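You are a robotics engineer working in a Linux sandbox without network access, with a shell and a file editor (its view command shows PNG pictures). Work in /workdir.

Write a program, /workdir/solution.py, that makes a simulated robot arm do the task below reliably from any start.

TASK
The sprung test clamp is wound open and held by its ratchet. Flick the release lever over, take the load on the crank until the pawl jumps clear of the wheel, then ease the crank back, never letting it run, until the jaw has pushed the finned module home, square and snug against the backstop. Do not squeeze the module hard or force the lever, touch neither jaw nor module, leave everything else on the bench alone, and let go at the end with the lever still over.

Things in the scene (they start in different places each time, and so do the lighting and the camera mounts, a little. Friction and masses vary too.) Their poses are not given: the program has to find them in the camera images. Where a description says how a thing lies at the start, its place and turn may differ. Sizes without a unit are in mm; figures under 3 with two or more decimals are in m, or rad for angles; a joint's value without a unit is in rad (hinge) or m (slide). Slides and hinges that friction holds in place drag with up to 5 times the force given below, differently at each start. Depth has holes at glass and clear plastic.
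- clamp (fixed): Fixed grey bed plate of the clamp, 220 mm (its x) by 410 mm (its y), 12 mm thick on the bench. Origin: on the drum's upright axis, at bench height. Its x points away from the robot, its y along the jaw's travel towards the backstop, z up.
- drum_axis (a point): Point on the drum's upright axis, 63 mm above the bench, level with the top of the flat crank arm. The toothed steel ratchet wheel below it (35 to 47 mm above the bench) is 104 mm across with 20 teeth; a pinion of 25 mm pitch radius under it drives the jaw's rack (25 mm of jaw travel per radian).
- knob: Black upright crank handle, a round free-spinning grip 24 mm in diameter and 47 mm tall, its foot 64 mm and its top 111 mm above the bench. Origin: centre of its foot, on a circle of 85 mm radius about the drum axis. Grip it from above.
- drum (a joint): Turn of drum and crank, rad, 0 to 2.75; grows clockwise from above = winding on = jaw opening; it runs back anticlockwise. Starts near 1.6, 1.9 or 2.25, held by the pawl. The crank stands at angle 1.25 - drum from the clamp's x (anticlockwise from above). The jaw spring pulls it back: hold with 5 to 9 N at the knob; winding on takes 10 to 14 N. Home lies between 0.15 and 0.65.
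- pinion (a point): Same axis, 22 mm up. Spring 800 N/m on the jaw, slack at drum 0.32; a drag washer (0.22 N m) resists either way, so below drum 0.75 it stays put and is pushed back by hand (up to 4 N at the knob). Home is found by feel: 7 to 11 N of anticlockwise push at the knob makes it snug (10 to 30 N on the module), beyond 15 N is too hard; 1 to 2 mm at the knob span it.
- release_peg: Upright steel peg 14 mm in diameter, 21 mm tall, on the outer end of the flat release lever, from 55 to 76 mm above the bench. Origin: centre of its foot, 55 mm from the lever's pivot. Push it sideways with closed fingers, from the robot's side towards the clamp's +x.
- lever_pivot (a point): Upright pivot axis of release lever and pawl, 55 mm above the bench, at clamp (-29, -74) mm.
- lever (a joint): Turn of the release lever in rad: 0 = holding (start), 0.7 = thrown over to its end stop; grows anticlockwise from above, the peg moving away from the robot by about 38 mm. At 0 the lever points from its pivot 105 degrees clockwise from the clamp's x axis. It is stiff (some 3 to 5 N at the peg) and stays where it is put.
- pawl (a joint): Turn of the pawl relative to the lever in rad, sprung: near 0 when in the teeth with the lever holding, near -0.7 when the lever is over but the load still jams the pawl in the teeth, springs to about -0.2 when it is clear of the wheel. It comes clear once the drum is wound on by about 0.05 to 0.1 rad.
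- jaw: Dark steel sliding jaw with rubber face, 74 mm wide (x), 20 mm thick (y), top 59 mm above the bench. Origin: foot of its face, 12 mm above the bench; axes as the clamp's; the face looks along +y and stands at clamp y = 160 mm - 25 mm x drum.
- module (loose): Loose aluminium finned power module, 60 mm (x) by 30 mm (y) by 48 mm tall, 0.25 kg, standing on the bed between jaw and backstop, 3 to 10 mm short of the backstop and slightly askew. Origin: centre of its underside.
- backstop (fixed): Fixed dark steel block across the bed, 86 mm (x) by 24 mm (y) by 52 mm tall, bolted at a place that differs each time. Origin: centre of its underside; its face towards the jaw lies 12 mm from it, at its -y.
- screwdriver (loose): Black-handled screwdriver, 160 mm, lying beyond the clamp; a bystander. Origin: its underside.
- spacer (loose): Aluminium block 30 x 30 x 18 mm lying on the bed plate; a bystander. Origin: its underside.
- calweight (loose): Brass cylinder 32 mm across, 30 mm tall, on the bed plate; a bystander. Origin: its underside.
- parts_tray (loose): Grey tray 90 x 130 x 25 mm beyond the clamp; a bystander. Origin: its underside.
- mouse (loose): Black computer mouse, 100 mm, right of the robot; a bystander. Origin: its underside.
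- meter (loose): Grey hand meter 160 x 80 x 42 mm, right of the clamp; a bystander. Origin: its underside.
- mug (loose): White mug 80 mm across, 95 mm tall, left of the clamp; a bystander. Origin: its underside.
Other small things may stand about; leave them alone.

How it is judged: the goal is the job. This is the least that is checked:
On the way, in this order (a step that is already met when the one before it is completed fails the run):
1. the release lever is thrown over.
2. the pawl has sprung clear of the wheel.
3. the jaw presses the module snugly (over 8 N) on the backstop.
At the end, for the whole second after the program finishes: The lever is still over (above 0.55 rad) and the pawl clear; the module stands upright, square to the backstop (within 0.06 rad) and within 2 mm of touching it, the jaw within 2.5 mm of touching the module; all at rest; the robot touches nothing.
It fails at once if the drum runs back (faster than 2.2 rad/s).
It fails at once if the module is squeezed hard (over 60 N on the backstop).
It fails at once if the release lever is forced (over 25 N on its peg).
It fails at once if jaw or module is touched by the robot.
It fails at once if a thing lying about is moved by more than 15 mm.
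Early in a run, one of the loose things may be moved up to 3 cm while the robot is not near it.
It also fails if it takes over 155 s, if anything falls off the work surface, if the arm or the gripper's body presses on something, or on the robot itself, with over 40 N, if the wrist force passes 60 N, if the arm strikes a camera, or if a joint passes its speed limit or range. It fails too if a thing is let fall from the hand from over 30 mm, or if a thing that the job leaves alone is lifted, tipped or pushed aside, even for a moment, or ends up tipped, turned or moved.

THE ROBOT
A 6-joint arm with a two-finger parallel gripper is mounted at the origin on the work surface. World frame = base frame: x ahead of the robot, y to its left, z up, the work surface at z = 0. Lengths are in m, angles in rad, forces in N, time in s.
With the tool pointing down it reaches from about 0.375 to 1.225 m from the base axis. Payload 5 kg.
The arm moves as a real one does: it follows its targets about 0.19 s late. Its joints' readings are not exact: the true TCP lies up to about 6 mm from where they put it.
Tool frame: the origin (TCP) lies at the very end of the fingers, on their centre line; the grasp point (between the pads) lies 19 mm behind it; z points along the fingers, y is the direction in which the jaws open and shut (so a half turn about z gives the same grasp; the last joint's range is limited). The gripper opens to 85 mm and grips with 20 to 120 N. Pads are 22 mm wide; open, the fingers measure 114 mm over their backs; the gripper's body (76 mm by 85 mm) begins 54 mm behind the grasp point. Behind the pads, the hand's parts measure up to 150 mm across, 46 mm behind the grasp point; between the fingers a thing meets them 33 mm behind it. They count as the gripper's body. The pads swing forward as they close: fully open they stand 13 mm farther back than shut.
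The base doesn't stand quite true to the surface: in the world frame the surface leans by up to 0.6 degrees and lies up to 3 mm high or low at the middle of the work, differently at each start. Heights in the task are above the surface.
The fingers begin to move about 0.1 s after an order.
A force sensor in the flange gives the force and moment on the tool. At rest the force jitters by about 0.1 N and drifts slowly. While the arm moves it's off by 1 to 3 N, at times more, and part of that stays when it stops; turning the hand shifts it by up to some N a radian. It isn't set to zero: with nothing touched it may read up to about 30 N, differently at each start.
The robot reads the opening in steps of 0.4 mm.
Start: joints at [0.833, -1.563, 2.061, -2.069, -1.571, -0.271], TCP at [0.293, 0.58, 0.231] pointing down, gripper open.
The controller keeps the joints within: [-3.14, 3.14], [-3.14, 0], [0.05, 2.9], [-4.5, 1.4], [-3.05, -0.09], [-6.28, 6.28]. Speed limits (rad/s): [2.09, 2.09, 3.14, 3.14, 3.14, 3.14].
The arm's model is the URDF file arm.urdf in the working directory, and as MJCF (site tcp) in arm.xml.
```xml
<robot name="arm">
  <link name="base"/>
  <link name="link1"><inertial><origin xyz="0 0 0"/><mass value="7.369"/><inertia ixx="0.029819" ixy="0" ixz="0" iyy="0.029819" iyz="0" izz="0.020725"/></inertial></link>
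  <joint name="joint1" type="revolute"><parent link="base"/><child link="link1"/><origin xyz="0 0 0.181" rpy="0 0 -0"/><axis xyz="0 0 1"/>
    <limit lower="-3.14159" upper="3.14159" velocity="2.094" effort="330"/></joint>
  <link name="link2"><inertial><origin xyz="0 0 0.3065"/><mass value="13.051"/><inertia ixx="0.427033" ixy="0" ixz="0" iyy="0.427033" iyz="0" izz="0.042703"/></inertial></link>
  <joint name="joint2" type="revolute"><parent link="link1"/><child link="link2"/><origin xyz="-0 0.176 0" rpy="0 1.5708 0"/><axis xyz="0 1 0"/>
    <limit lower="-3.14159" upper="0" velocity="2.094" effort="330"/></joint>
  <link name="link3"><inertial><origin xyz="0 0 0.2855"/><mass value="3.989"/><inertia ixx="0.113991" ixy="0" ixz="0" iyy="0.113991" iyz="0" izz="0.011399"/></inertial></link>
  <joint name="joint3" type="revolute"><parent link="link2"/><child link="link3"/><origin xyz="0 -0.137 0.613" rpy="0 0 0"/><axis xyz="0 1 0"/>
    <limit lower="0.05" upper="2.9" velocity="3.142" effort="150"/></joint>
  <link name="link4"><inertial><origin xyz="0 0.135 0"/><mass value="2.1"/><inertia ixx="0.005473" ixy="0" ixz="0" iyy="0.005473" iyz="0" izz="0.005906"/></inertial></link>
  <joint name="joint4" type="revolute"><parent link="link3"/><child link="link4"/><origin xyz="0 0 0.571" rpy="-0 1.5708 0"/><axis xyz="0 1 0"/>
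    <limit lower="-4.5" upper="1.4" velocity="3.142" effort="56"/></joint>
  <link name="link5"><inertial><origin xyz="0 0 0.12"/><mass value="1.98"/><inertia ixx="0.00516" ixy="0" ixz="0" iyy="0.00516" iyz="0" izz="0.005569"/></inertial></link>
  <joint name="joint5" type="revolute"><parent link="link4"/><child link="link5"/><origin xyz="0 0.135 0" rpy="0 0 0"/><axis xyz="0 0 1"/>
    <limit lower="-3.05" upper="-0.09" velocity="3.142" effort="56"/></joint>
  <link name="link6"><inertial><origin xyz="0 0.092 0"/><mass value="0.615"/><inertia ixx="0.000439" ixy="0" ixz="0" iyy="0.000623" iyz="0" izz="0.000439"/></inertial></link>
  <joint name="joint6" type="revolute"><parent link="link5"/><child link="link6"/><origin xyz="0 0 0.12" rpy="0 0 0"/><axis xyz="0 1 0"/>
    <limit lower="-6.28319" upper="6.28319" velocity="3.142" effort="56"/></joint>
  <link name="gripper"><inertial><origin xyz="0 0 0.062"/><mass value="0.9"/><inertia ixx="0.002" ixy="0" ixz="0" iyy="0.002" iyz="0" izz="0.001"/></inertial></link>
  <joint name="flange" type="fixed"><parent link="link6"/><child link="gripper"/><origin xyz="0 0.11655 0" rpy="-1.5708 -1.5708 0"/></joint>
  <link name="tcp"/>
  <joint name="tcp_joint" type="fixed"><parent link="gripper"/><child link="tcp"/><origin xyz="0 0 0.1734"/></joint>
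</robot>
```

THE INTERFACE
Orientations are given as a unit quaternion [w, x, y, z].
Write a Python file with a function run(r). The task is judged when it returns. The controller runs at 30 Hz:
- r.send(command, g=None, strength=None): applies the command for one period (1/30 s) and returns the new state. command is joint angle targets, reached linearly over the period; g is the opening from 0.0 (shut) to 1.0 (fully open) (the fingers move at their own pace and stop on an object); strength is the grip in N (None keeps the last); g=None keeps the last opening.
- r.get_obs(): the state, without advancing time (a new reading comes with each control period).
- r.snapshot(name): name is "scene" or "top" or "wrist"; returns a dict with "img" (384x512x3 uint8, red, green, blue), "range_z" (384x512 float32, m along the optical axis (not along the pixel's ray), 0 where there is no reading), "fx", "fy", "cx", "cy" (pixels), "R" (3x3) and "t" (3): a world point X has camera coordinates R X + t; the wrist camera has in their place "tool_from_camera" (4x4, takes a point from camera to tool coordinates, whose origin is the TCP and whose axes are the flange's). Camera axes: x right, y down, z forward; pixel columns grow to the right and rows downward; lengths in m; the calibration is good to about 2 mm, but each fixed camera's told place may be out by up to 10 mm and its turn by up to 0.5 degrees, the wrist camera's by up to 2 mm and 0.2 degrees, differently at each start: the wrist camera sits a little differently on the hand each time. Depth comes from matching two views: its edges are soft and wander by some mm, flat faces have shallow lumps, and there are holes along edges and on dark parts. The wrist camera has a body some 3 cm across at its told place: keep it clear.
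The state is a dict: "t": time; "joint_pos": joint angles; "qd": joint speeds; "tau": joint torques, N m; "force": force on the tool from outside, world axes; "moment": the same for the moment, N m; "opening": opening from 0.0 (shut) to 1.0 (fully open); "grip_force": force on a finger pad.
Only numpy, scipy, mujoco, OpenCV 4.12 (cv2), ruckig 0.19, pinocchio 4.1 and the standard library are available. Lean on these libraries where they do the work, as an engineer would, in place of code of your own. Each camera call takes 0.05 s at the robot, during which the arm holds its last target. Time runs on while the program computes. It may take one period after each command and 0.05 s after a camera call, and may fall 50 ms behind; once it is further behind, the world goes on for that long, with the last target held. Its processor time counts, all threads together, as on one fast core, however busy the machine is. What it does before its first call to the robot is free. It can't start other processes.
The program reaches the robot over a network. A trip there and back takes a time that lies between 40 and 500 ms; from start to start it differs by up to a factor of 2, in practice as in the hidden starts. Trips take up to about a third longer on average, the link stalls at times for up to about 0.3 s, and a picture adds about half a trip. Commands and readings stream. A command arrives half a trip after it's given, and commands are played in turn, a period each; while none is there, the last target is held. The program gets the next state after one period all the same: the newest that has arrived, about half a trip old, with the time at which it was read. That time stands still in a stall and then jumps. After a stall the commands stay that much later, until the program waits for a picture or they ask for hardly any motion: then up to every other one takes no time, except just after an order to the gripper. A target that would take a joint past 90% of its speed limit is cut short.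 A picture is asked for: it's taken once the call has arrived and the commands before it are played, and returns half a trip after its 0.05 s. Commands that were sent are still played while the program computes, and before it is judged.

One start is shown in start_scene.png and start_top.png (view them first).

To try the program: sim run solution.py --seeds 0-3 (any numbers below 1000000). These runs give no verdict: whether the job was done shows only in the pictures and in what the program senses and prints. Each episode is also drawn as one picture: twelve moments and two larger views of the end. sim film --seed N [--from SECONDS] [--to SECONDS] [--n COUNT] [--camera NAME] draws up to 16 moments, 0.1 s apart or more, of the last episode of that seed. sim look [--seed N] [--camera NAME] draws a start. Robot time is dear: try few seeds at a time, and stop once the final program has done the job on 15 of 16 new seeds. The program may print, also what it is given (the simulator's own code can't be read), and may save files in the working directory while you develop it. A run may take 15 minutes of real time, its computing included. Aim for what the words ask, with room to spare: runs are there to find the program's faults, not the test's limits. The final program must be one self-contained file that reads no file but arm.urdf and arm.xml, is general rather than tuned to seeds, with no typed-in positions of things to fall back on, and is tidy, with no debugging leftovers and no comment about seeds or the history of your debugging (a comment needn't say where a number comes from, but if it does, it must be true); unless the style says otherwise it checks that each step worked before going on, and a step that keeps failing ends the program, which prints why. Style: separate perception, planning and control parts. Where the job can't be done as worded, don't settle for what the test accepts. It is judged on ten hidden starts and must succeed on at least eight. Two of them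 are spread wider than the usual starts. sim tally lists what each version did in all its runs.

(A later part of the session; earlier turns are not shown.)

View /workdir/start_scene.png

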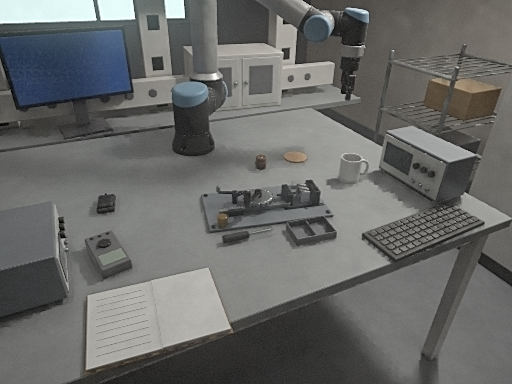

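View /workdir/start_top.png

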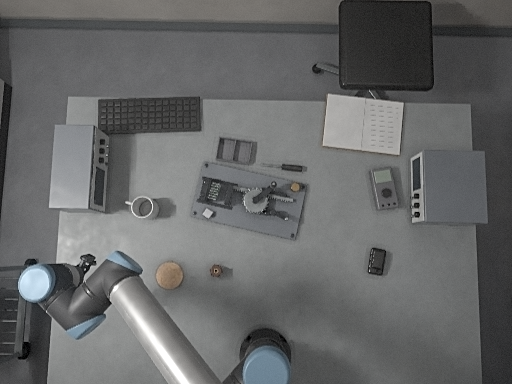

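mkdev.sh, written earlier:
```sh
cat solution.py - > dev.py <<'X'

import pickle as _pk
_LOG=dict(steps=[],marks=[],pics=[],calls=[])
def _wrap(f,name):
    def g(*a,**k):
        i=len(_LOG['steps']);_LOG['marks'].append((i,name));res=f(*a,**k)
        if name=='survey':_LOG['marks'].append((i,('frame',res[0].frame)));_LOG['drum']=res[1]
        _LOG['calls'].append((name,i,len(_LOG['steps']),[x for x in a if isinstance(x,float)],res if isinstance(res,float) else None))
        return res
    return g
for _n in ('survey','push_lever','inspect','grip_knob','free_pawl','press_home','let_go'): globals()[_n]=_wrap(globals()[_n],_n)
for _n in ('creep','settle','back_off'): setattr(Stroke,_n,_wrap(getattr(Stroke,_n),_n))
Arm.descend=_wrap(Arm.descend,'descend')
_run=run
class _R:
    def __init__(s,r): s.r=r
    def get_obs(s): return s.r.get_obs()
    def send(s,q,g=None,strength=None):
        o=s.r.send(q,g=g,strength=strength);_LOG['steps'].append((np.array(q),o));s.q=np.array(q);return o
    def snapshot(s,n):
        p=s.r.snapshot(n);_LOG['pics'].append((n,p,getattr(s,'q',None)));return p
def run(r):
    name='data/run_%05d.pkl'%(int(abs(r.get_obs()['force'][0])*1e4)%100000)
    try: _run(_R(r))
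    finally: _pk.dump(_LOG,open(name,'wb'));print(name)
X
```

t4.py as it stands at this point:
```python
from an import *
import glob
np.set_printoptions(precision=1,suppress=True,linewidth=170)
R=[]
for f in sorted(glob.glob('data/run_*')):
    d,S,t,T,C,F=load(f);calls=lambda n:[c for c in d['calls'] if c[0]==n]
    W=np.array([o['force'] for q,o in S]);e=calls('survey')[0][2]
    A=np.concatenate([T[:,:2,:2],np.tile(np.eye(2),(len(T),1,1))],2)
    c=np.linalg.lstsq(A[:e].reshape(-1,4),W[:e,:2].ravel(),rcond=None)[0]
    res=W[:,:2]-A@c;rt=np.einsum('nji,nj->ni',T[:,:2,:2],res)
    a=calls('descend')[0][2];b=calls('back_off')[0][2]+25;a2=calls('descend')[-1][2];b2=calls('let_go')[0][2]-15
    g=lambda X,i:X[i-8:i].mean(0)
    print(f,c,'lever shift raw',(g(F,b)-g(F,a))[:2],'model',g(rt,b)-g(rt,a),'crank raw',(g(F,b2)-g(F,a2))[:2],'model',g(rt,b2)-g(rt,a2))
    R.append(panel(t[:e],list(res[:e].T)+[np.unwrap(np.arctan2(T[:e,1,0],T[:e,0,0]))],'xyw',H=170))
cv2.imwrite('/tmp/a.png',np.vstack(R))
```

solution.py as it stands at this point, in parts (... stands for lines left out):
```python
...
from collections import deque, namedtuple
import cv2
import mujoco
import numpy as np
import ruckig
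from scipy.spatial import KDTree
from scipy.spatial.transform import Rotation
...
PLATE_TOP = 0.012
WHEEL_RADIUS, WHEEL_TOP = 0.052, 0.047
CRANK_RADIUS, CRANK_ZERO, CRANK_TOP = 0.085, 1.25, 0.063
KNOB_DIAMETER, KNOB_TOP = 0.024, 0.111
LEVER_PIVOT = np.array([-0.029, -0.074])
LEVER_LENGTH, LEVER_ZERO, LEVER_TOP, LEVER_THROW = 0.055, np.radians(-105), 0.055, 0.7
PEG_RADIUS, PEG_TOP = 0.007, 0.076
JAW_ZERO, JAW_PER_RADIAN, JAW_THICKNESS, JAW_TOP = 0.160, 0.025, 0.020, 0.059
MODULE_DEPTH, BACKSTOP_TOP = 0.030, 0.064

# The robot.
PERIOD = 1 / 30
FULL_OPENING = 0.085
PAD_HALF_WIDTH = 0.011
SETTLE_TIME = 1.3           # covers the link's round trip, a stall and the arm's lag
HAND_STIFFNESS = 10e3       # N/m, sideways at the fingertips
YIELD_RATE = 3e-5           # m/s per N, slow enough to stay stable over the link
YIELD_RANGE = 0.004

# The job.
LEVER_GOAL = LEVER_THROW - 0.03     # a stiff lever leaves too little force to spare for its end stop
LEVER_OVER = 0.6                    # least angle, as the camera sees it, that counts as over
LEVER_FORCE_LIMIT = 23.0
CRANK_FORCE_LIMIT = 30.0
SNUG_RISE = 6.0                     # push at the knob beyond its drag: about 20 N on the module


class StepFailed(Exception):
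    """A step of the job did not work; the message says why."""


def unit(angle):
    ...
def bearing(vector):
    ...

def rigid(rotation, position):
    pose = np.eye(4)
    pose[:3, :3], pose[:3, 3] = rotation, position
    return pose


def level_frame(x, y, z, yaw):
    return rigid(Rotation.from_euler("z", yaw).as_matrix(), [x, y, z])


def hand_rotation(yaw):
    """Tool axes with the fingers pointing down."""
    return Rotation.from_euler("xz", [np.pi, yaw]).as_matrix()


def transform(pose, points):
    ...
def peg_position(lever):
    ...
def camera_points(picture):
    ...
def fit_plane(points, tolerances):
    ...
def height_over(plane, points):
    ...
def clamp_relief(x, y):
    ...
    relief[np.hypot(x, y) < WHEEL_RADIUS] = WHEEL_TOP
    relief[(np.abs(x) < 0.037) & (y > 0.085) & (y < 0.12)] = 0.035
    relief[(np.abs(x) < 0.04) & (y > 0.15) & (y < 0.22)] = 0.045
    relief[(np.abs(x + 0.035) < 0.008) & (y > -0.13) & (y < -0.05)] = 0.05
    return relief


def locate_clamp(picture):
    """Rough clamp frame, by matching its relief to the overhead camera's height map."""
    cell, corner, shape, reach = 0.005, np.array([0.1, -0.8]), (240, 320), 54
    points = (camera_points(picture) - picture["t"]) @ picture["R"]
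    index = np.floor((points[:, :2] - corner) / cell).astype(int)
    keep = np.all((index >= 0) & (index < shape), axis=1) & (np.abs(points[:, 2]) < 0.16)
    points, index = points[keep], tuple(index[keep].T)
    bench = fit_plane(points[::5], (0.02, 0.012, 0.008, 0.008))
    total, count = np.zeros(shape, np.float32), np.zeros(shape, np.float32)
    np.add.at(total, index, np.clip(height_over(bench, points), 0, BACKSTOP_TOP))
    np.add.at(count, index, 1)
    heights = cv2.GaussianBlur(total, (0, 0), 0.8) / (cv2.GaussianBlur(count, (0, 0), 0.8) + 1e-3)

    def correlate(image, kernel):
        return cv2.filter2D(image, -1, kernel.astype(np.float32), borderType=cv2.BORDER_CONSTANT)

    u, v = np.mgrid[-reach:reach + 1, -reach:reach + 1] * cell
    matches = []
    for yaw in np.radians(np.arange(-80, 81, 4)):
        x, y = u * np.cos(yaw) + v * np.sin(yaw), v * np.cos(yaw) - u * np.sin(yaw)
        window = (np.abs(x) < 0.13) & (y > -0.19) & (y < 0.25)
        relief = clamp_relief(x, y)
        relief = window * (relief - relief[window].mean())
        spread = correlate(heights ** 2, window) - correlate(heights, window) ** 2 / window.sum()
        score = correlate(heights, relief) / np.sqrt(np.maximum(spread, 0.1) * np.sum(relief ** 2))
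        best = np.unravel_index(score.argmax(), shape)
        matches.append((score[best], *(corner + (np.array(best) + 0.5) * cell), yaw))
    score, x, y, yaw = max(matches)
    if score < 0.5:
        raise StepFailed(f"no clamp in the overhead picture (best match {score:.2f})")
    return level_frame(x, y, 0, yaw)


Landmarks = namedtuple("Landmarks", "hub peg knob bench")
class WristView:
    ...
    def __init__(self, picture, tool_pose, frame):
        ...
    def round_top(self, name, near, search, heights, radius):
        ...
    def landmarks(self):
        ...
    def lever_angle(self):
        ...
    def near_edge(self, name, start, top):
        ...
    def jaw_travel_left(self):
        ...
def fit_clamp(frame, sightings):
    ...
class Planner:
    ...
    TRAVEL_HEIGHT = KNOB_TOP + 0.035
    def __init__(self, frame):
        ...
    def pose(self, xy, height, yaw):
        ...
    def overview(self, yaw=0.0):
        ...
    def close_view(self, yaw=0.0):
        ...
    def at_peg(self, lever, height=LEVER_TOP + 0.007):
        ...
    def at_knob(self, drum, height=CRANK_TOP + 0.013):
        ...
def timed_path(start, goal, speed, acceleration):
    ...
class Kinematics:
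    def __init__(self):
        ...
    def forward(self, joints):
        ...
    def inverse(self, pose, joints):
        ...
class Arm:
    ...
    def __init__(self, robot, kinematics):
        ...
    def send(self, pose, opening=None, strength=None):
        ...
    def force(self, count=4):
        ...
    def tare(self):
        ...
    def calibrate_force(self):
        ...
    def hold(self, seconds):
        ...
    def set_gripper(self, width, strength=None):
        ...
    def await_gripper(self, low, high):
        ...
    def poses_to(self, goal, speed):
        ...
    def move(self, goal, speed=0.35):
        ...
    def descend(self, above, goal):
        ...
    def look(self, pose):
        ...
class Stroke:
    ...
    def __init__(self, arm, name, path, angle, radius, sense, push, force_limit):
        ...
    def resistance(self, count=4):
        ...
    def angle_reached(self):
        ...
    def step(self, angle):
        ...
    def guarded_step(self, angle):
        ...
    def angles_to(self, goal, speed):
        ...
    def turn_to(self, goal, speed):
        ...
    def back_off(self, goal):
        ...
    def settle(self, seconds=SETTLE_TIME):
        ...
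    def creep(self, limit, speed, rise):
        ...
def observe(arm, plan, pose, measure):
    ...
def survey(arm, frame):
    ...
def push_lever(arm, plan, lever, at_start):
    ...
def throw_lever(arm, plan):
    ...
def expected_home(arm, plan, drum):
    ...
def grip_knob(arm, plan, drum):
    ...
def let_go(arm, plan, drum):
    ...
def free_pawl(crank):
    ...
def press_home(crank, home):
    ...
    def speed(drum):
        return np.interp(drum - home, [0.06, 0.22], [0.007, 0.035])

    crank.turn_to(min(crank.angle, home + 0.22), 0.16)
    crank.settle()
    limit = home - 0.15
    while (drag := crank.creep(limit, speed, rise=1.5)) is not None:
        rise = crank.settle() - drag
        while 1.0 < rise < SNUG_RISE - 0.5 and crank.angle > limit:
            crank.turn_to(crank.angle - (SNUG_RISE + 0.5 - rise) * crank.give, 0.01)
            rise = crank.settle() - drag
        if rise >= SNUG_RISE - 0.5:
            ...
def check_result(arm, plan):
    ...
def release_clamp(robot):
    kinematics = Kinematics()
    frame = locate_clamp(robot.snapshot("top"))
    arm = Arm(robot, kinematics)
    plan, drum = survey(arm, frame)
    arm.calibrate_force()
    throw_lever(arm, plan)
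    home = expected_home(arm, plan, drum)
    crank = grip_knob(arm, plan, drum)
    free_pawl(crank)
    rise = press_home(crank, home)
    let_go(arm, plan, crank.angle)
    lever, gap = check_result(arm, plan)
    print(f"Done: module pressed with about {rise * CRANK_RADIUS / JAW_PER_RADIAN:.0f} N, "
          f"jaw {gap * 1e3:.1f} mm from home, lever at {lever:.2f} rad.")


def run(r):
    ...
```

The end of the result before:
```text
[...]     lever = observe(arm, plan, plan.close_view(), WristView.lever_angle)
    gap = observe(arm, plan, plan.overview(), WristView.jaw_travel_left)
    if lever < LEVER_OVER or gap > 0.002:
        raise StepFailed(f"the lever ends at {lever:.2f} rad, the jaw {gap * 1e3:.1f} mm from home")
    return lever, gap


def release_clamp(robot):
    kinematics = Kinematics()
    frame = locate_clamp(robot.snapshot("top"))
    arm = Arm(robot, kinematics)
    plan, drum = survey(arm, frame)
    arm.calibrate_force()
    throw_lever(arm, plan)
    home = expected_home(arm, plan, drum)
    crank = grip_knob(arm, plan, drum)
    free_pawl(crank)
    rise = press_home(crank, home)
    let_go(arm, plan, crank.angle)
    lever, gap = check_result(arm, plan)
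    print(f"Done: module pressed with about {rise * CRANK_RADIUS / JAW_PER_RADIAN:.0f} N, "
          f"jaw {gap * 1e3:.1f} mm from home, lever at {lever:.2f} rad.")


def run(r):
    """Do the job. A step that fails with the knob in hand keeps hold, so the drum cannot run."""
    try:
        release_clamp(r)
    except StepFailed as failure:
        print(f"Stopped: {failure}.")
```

```bash
cd /workdir; python3 - <<'E'
s=open('solution.py').read()
def rep(a,b):
    global s
    assert s.count(a)==1,a
    s=s.replace(a,b)
rep("JAW_ZERO, JAW_PER_RADIAN, JAW_THICKNESS, JAW_TOP = 0.160, 0.025,","JAW_PER_RADIAN, JAW_THICKNESS, JAW_TOP = 0.025,")
rep("CRANK_FORCE_LIMIT = 30.0","CRANK_FORCE_LIMIT = 35.0")
rep("SNUG_RISE = 6.0                     # push at the knob beyond its drag: about 20 N on the module","SNUG_RISE = 6.0                     # least push at the knob beyond its drag: 20 N on the module")
rep("while 1.0 < rise < SNUG_RISE - 0.5 and","while 1.0 < rise < SNUG_RISE and")
rep("(SNUG_RISE + 0.5 - rise)","(SNUG_RISE + 1.5 - rise)")
rep("if rise >= SNUG_RISE - 0.5:","if rise >= SNUG_RISE:")
rep('''def level_frame(x, y, z, yaw):
    return rigid(Rotation.from_euler("z", yaw).as_matrix(), [x, y, z])


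''','')
rep("return level_frame(x, y, 0, yaw)",'return rigid(Rotation.from_euler("z", yaw).as_matrix(), [x, y, 0])')
open('solution.py','w').write(s)
E
cat > t5.py <<'E'
import glob,pickle,numpy as np,solution as S,re
src=open('solution.py').read().replace("    if score < 0.5:","    global INFO; INFO=(score,max([m[0] for m in matches if np.hypot(m[1]-x,m[2]-y)>.08]+[0]))\n    if score < 0.5:")
g={};exec(src,g)
for f in sorted(glob.glob('data/run_*')):
    d=pickle.load(open(f,'rb'));fr=[m[1][1] for m in d['marks'] if m[1][0]=='frame'][0];pic=d['pics'][0][1];out=[]
    for dx,dy,a in [(0,0,0),(.12,.15,.5),(-.08,-.15,-.5)]:
        M=S.rigid(S.Rotation.from_euler('z',a).as_matrix(),[0,0,0]);M[:3,3]=fr[:3,3]+[dx,dy,0]-M[:3,:3]@fr[:3,3];Mi=np.linalg.inv(M)
        p=dict(pic,R=pic['R']@Mi[:3,:3],t=pic['R']@Mi[:3,3]+pic['t']);c=g['locate_clamp'](p);e=np.linalg.inv(M@fr)@c
        out.append('%.2f/%.2f err %3.0f %3.0f %.2f'%(*g['INFO'],*e[:2,3]*1e3,S.bearing(e[:2,0])))
    print(f,' | '.join(out))
E
python3 t5.py; sh mkdev.sh; sim run dev.py --seeds 100-103 | tee /tmp/out; python3 an.py $(grep -o 'data/run.*pkl' /tmp/out)
```

View /tmp/a.png

View /tmp/b.png

```text
data/run_02392.pkl 0.80/0.61 err  11  -1 -0.02 | 0.79/0.64 err  11  -2 0.03 | 0.80/0.60 err   9  -3 -0.01
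data/run_07053.pkl 0.76/0.58 err -14  17 0.04 | 0.77/0.64 err -10  19 0.03 | 0.77/0.58 err -13  15 -0.02
data/run_10878.pkl 0.80/0.46 err  -2   1 0.03 | 0.80/0.56 err  -3  -3 0.01 | 0.79/0.53 err  -2  -0 0.04
data/run_27366.pkl 0.81/0.59 err   2  -5 -0.02 | 0.81/0.59 err  -0  -5 -0.03 | 0.82/0.58 err  -0  -5 -0.01
data/run_31456.pkl 0.83/0.58 err   3   6 -0.00 | 0.83/0.59 err   1   5 -0.01 | 0.83/0.60 err   3   3 0.01
data/run_70621.pkl 0.79/0.57 err  -2  10 -0.02 | 0.80/0.57 err  -1   7 0.04 | 0.80/0.57 err  -2   9 -0.01
seed 100: ran (97.96 s, 0.52 s of it while the program computed)
  peaks (forces smoothed over 0.04 s; joint_speed as a share of its limit): {'wrist_N': 13.73, 'joint_speed': 0.59}
  printed:
    Done: module pressed with about 22 N, jaw -0.8 mm from home, lever at 0.67 rad.
    data/run_69091.pkl
seed 101: ran (94.75 s, 0.5 s of it while the program computed)
  peaks (forces smoothed over 0.04 s; joint_speed as a share of its limit): {'wrist_N': 13.09, 'joint_speed': 0.64}
  printed:
    Done: module pressed with about 21 N, jaw 0.8 mm from home, lever at 0.68 rad.
    data/run_63005.pkl
seed 102: ran (93.43 s, 0.5 s of it while the program computed)
  peaks (forces smoothed over 0.04 s; joint_speed as a share of its limit): {'wrist_N': 15.86, 'joint_speed': 0.55}
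  printed:
    Done: module pressed with about 23 N, jaw 0.3 mm from home, lever at 0.67 rad.
    data/run_58279.pkl
seed 103: ran (101.42 s, 0.4 s of it while the program computed)
  peaks (forces smoothed over 0.04 s; joint_speed as a share of its limit): {'wrist_N': 11.24, 'joint_speed': 0.64}
  printed:
    Done: module pressed with about 21 N, jaw -0.5 mm from home, lever at 0.69 rad.
    data/run_14479.pkl
seed 100 drawn, picture: /workdir/pics/film_17_100.png
seed 101 drawn, picture: /workdir/pics/film_17_101.png
seed 102 drawn, picture: /workdir/pics/film_17_102.png
seed 103 drawn, picture: /workdir/pics/film_17_103.png
4 run
data/run_69091.pkl clamp [ 0.601  0.035 -0.001] -0.34 drum 1.921 T 95
  lever: peak 14.1  drag 9.6  seen [ 0.001 -0.008  0.011  0.684  0.698  0.666  0.693] end creep ([np.float64(0.7051541558338458)], None)
  home pred 0.321 (abs 0.258) felt 0.328 end 0.325 cam 0.356  creeps 1 rise 6.5  push abs 9.3 peak 9.6 maxF 20.2 gap -0.8
data/run_63005.pkl clamp [ 0.519  0.017 -0.002] 0.05 drum 1.914 T 93
  lever: peak 23.1  drag 11.5  seen [-0.034 -0.002  0.005  0.688  0.693  0.684  0.683] end creep ([np.float64(0.7025916351075785)], None)
  home pred 0.154 (abs 0.106) felt 0.179 end 0.177 cam 0.195  creeps 1 rise 6.0  push abs 9.1 peak 9.3 maxF 27.3 gap 0.8
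data/run_58279.pkl clamp [ 0.488 -0.177 -0.006] -0.21 drum 2.233 T 91
  lever: peak 9.3  drag 4.5  seen [-0.004  0.001  0.001  0.684  0.694  0.673  0.67 ] end creep ([np.float64(0.6879051357850569)], None)
  home pred 0.253 (abs 0.195) felt 0.298 end 0.294 cam 0.316  creeps 1 rise 6.6  push abs 9.0 peak 9.3 maxF 21.6 gap 0.3
data/run_14479.pkl clamp [ 0.473  0.009 -0.002] 0.1 drum 1.609 T 99
  lever: peak 7.5  drag 6.8  seen [-0.002 -0.015  0.02   0.697  0.687  0.686  0.681] end creep ([np.float64(0.6898440796538136)], None)
  home pred 0.269 (abs 0.207) felt 0.231 end 0.228 cam 0.248  creeps 1 rise 6.0  push abs 9.3 peak 9.7 maxF 11.7 gap -0.5
```

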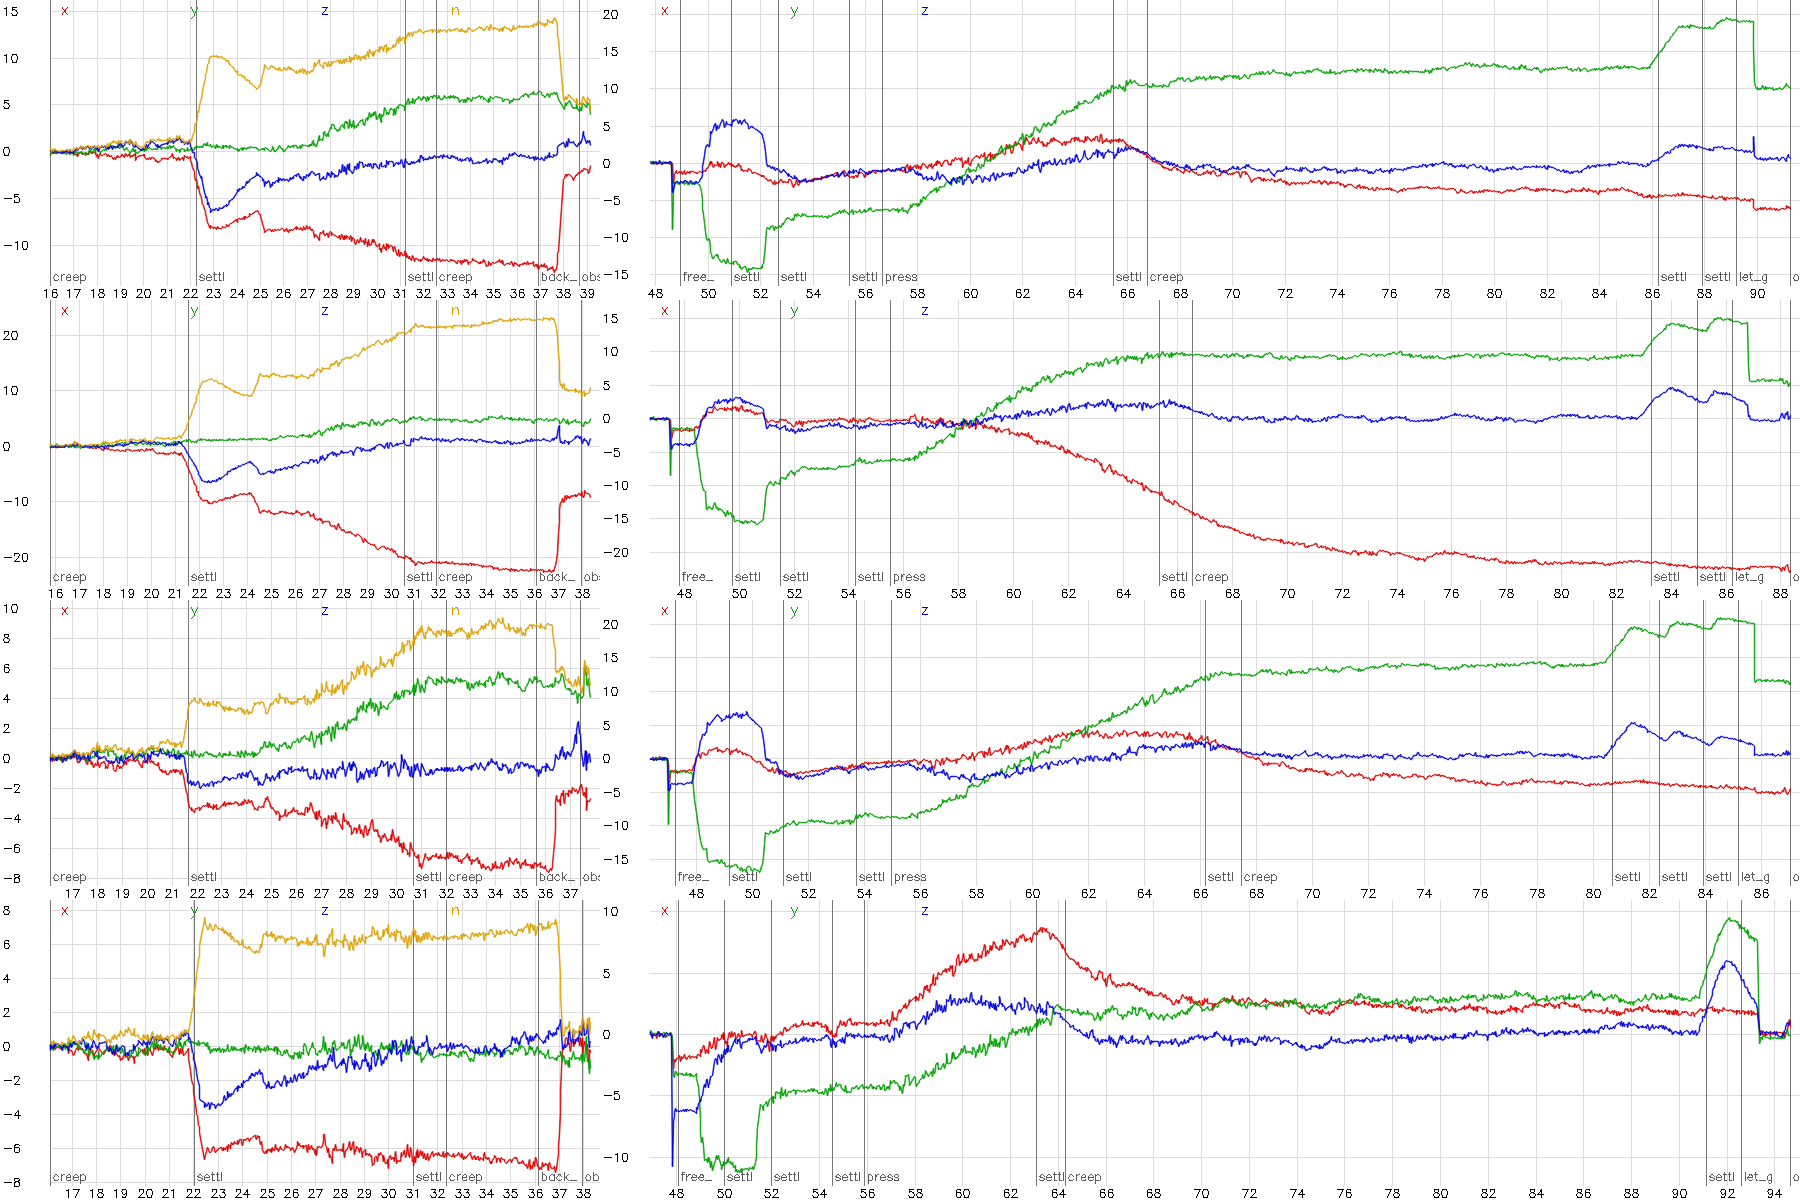

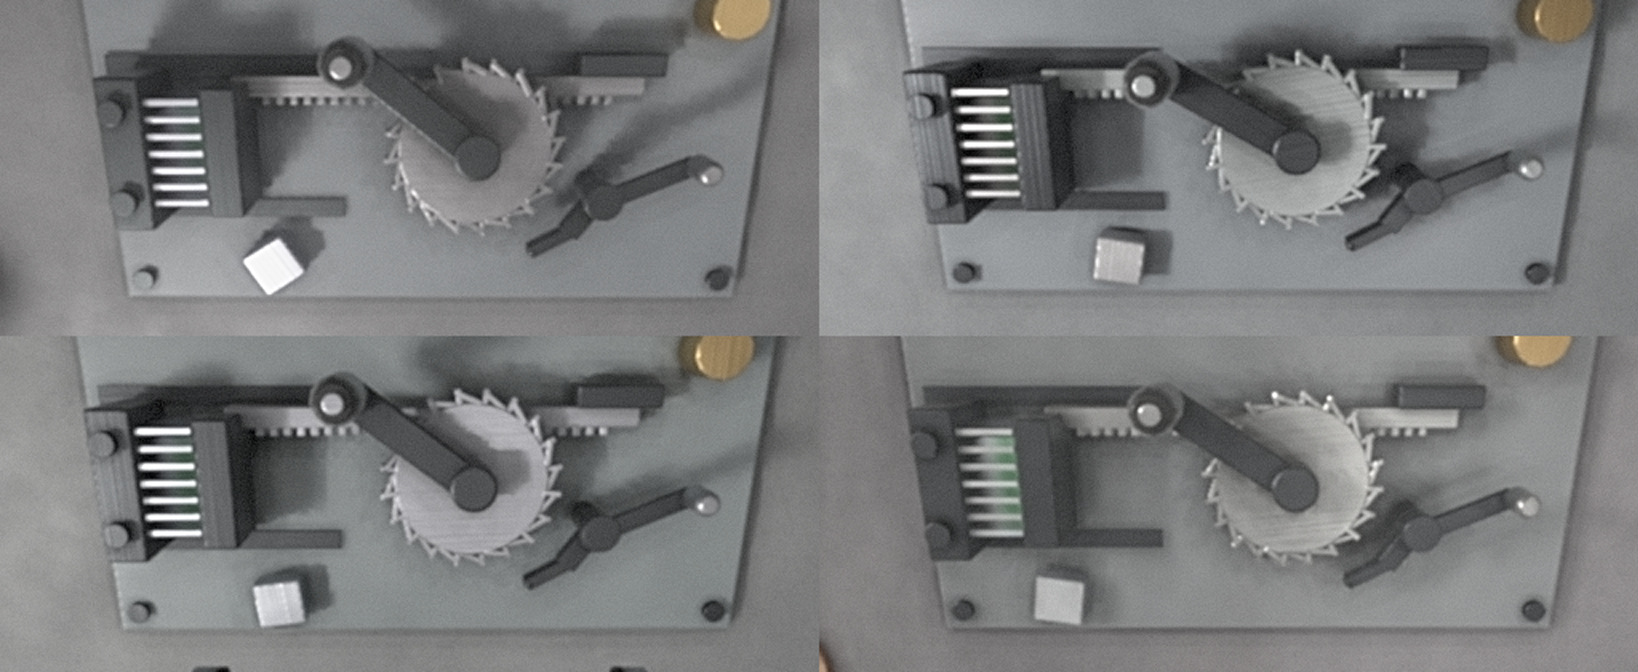

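```bash
cd /workdir; cat > ends.py <<'E'
import sys,cv2,numpy as np
ims=[cv2.imread(f)[675:1000,:600] for f in sys.argv[1:]]
cv2.imwrite('/tmp/b.png',np.vstack([np.hstack(ims[i:i+2]) for i in range(0,len(ims),2)]))
E
md5sum solution.py; sim run solution.py --seeds 2000-2005 | tee /tmp/out; python3 ends.py $(grep -o '/workdir/pics/.*png' /tmp/out)
```

View /tmp/b.png

```text
603e4f8f9def85c1ae1ade8156f9aaab  solution.py
seed 2000: ran (99.46 s, 0.45 s of it while the program computed)
  peaks (forces smoothed over 0.04 s; joint_speed as a share of its limit): {'wrist_N': 15.96, 'joint_speed': 0.58}
  printed:
    Done: module pressed with about 23 N, jaw -0.8 mm from home, lever at 0.70 rad.
seed 2001: ran (93.85 s, 0.47 s of it while the program computed)
  peaks (forces smoothed over 0.04 s; joint_speed as a share of its limit): {'wrist_N': 11.27, 'joint_speed': 0.6}
  printed:
    Done: module pressed with about 20 N, jaw 0.0 mm from home, lever at 0.68 rad.
seed 2002: ran (89.72 s, 0.34 s of it while the program computed)
  peaks (forces smoothed over 0.04 s; joint_speed as a share of its limit): {'wrist_N': 11.16, 'joint_speed': 0.62}
  printed:
    Done: module pressed with about 23 N, jaw 0.5 mm from home, lever at 0.69 rad.
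seed 2003: ran (95.42 s, 0.38 s of it while the program computed)
  peaks (forces smoothed over 0.04 s; joint_speed as a share of its limit): {'wrist_N': 13.14, 'joint_speed': 0.62}
  printed:
    Done: module pressed with about 21 N, jaw 1.0 mm from home, lever at 0.68 rad.
seed 2004: ran (99.17 s, 0.46 s of it while the program computed)
  peaks (forces smoothed over 0.04 s; joint_speed as a share of its limit): {'wrist_N': 15.3, 'joint_speed': 0.64}
  printed:
    Done: module pressed with about 22 N, jaw -0.3 mm from home, lever at 0.68 rad.
seed 2005: ran (101.77 s, 0.57 s of it while the program computed)
  peaks (forces smoothed over 0.04 s; joint_speed as a share of its limit): {'wrist_N': 13.01, 'joint_speed': 0.6}
  printed:
    Done: module pressed with about 22 N, jaw -0.5 mm from home, lever at 0.68 rad.
seed 2000 drawn, picture: /workdir/pics/film_23_2000.png
seed 2001 drawn, picture: /workdir/pics/film_23_2001.png
seed 2002 drawn, picture: /workdir/pics/film_23_2002.png
seed 2003 drawn, picture: /workdir/pics/film_23_2003.png
seed 2004 drawn, picture: /workdir/pics/film_23_2004.png
seed 2005 drawn, picture: /workdir/pics/film_23_2005.png
6 run
```

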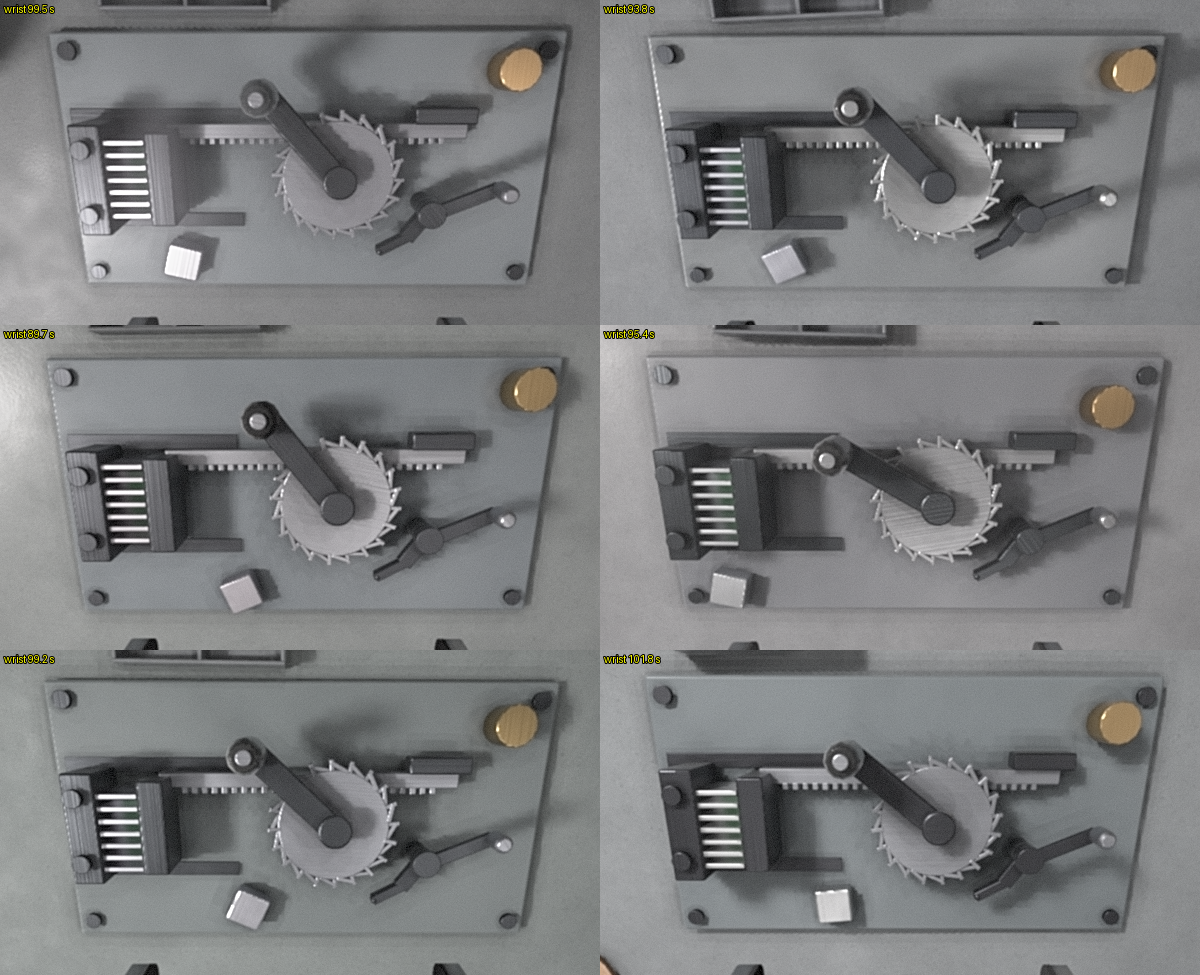

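```bash
cd /workdir; sim run solution.py --seeds 77100-77105 | tee /tmp/out; python3 ends.py $(grep -o '/workdir/pics/.*png' /tmp/out); sim film --seed 77100 --from 14 --to 92 --n 16 --camera wrist | tee /tmp/f; cp $(grep -o '/workdir/pics/.*png' /tmp/f) /tmp/a.png; sim tally
```

View /tmp/b.png

View /tmp/a.png

```text
seed 77100: ran (100.4 s, 0.42 s of it while the program computed)
  peaks (forces smoothed over 0.04 s; joint_speed as a share of its limit): {'wrist_N': 15.6, 'joint_speed': 0.6}
  printed:
    Done: module pressed with about 21 N, jaw 0.0 mm from home, lever at 0.68 rad.
seed 77101: ran (97.42 s, 0.62 s of it while the program computed)
  peaks (forces smoothed over 0.04 s; joint_speed as a share of its limit): {'wrist_N': 11.18, 'joint_speed': 0.66}
  printed:
    Done: module pressed with about 23 N, jaw -0.5 mm from home, lever at 0.68 rad.
seed 77102: ran (99.87 s, 0.42 s of it while the program computed)
  peaks (forces smoothed over 0.04 s; joint_speed as a share of its limit): {'wrist_N': 16.64, 'joint_speed': 0.6}
  printed:
    Done: module pressed with about 22 N, jaw 0.8 mm from home, lever at 0.67 rad.
seed 77103: ran (101.41 s, 0.39 s of it while the program computed)
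  peaks (forces smoothed over 0.04 s; joint_speed as a share of its limit): {'wrist_N': 13.12, 'joint_speed': 0.6}
  printed:
    Done: module pressed with about 22 N, jaw 0.0 mm from home, lever at 0.68 rad.
seed 77104: ran (103.38 s, 0.43 s of it while the program computed)
  peaks (forces smoothed over 0.04 s; joint_speed as a share of its limit): {'wrist_N': 11.15, 'joint_speed': 0.58}
  printed:
    Done: module pressed with about 21 N, jaw -1.0 mm from home, lever at 0.68 rad.
seed 77105: ran (97.31 s, 0.38 s of it while the program computed)
  peaks (forces smoothed over 0.04 s; joint_speed as a share of its limit): {'wrist_N': 11.57, 'joint_speed': 0.62}
  printed:
    Done: module pressed with about 22 N, jaw 0.0 mm from home, lever at 0.68 rad.
seed 77100 drawn, picture: /workdir/pics/film_29_77100.png
seed 77101 drawn, picture: /workdir/pics/film_29_77101.png
seed 77102 drawn, picture: /workdir/pics/film_29_77102.png
seed 77103 drawn, picture: /workdir/pics/film_29_77103.png
seed 77104 drawn, picture: /workdir/pics/film_29_77104.png
seed 77105 drawn, picture: /workdir/pics/film_29_77105.png
6 run
picture: /workdir/pics/part_0_77100.png
version 1, probe0.py: 4 runs, on seeds 0-3; peak wrist force 0 N, highest fall 0 mm, largest shift of a thing to be left alone 1 mm
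version 2, p1.py: 2 runs, on seeds 0-1; peak wrist force 3 N, highest fall 0 mm, largest shift of a thing to be left alone 1 mm
version 3, dev.py: 1 runs, on seeds 0; peak wrist force 35 N, highest fall 0 mm, largest shift of a thing to be left alone 0 mm
version 4, dev.py: 2 runs, on seeds 0-1; peak wrist force 16 N, highest fall 0 mm, largest shift of a thing to be left alone 1 mm
version 5, dev.py: 4 runs, on seeds 2-5; peak wrist force 16 N, highest fall 0 mm, largest shift of a thing to be left alone 0 mm
version 6, dev.py: 4 runs, on seeds 100-103; peak wrist force 16 N, highest fall 0 mm, largest shift of a thing to be left alone 1 mm
version 7, solution.py as it stands: 12 runs, on seeds 2000-2005,77100-77105; peak wrist force 17 N, highest fall 0 mm, largest shift of a thing to be left alone 1 mm
```

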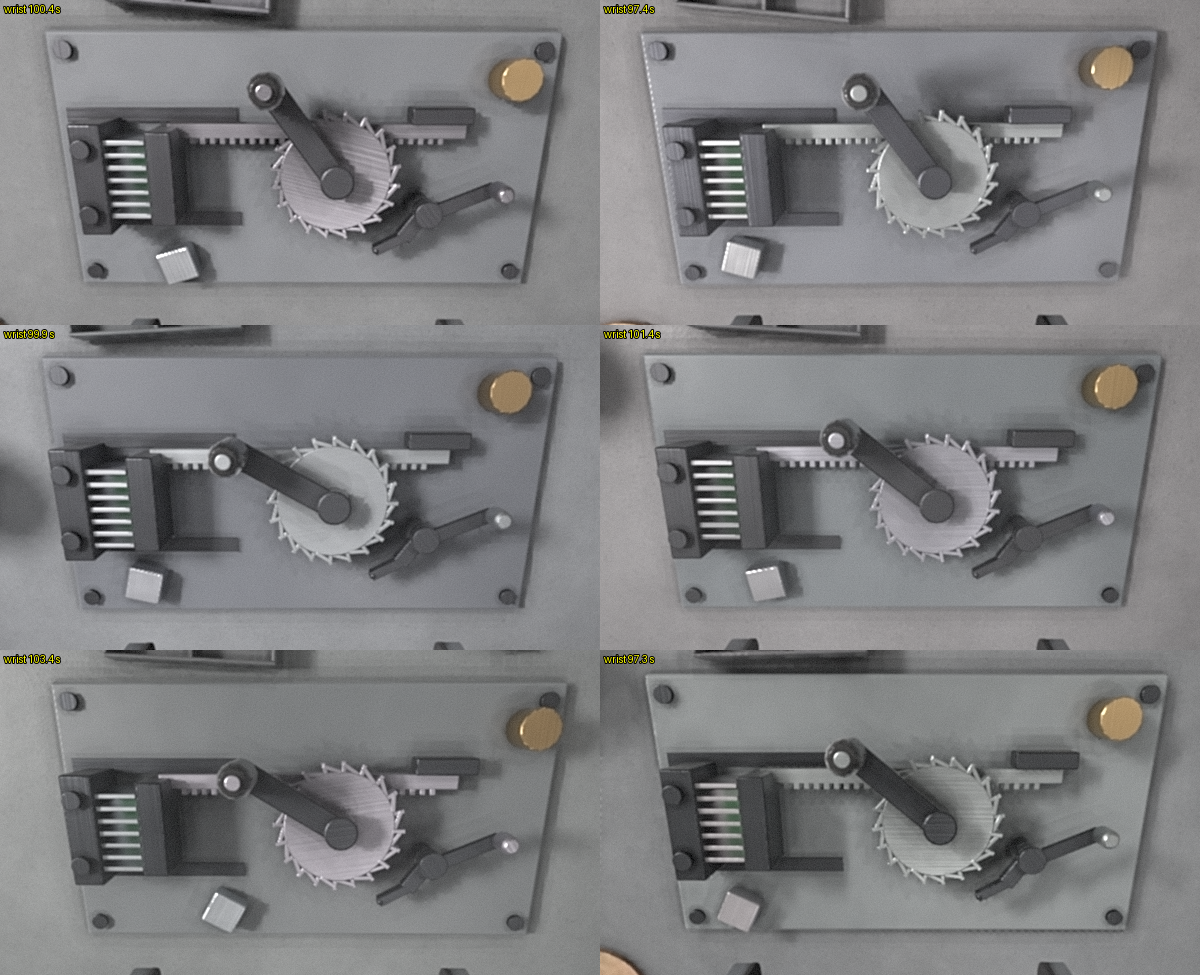

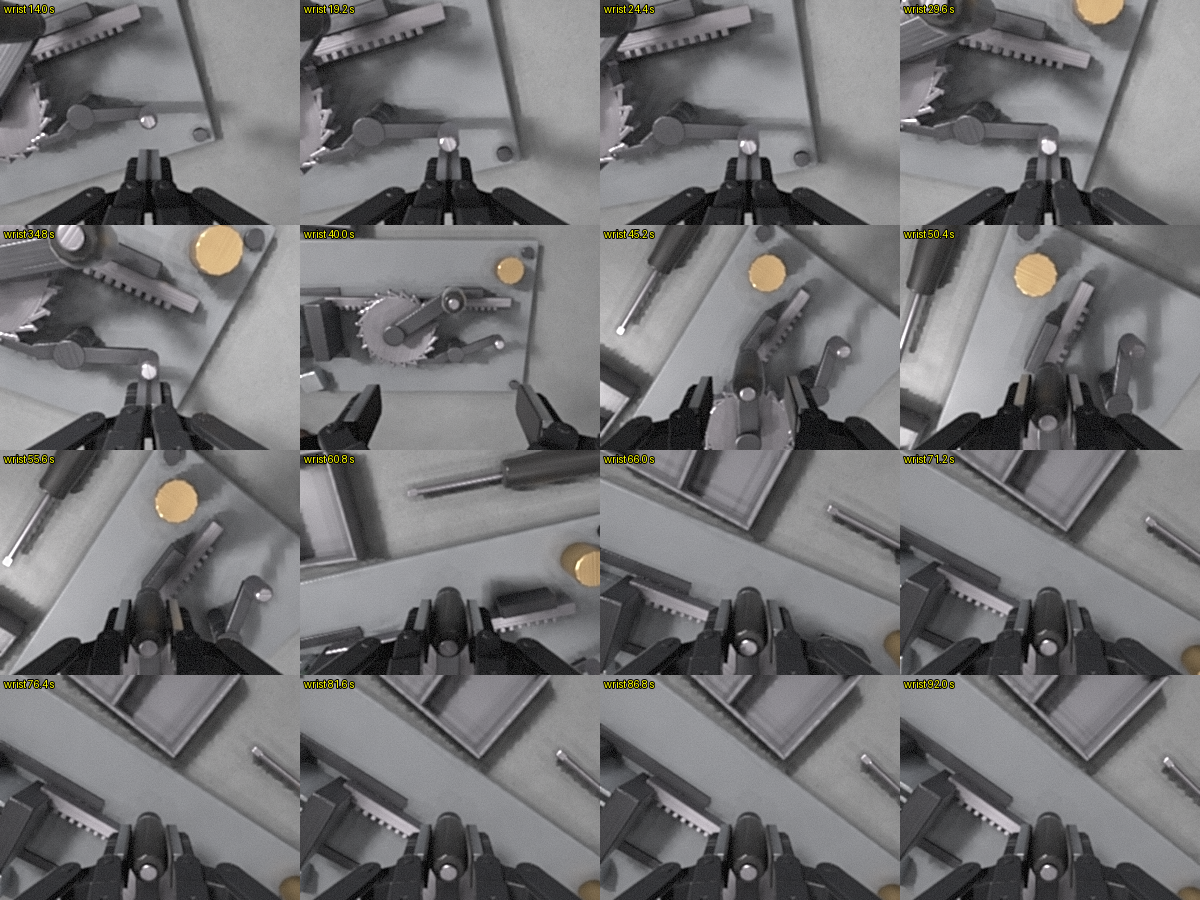

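```bash
cd /workdir; rm -rf data __pycache__ an.py base.py dev.py ends.py mkdev.sh p1.py plot.py probe0.py probe1.py t[1-5].py v2.py v3.py viz.py; md5sum solution.py; ls
```

```text
603e4f8f9def85c1ae1ade8156f9aaab  solution.py
arm.urdf
arm.xml
pics
solution.py
start_scene.png
start_top.png
```

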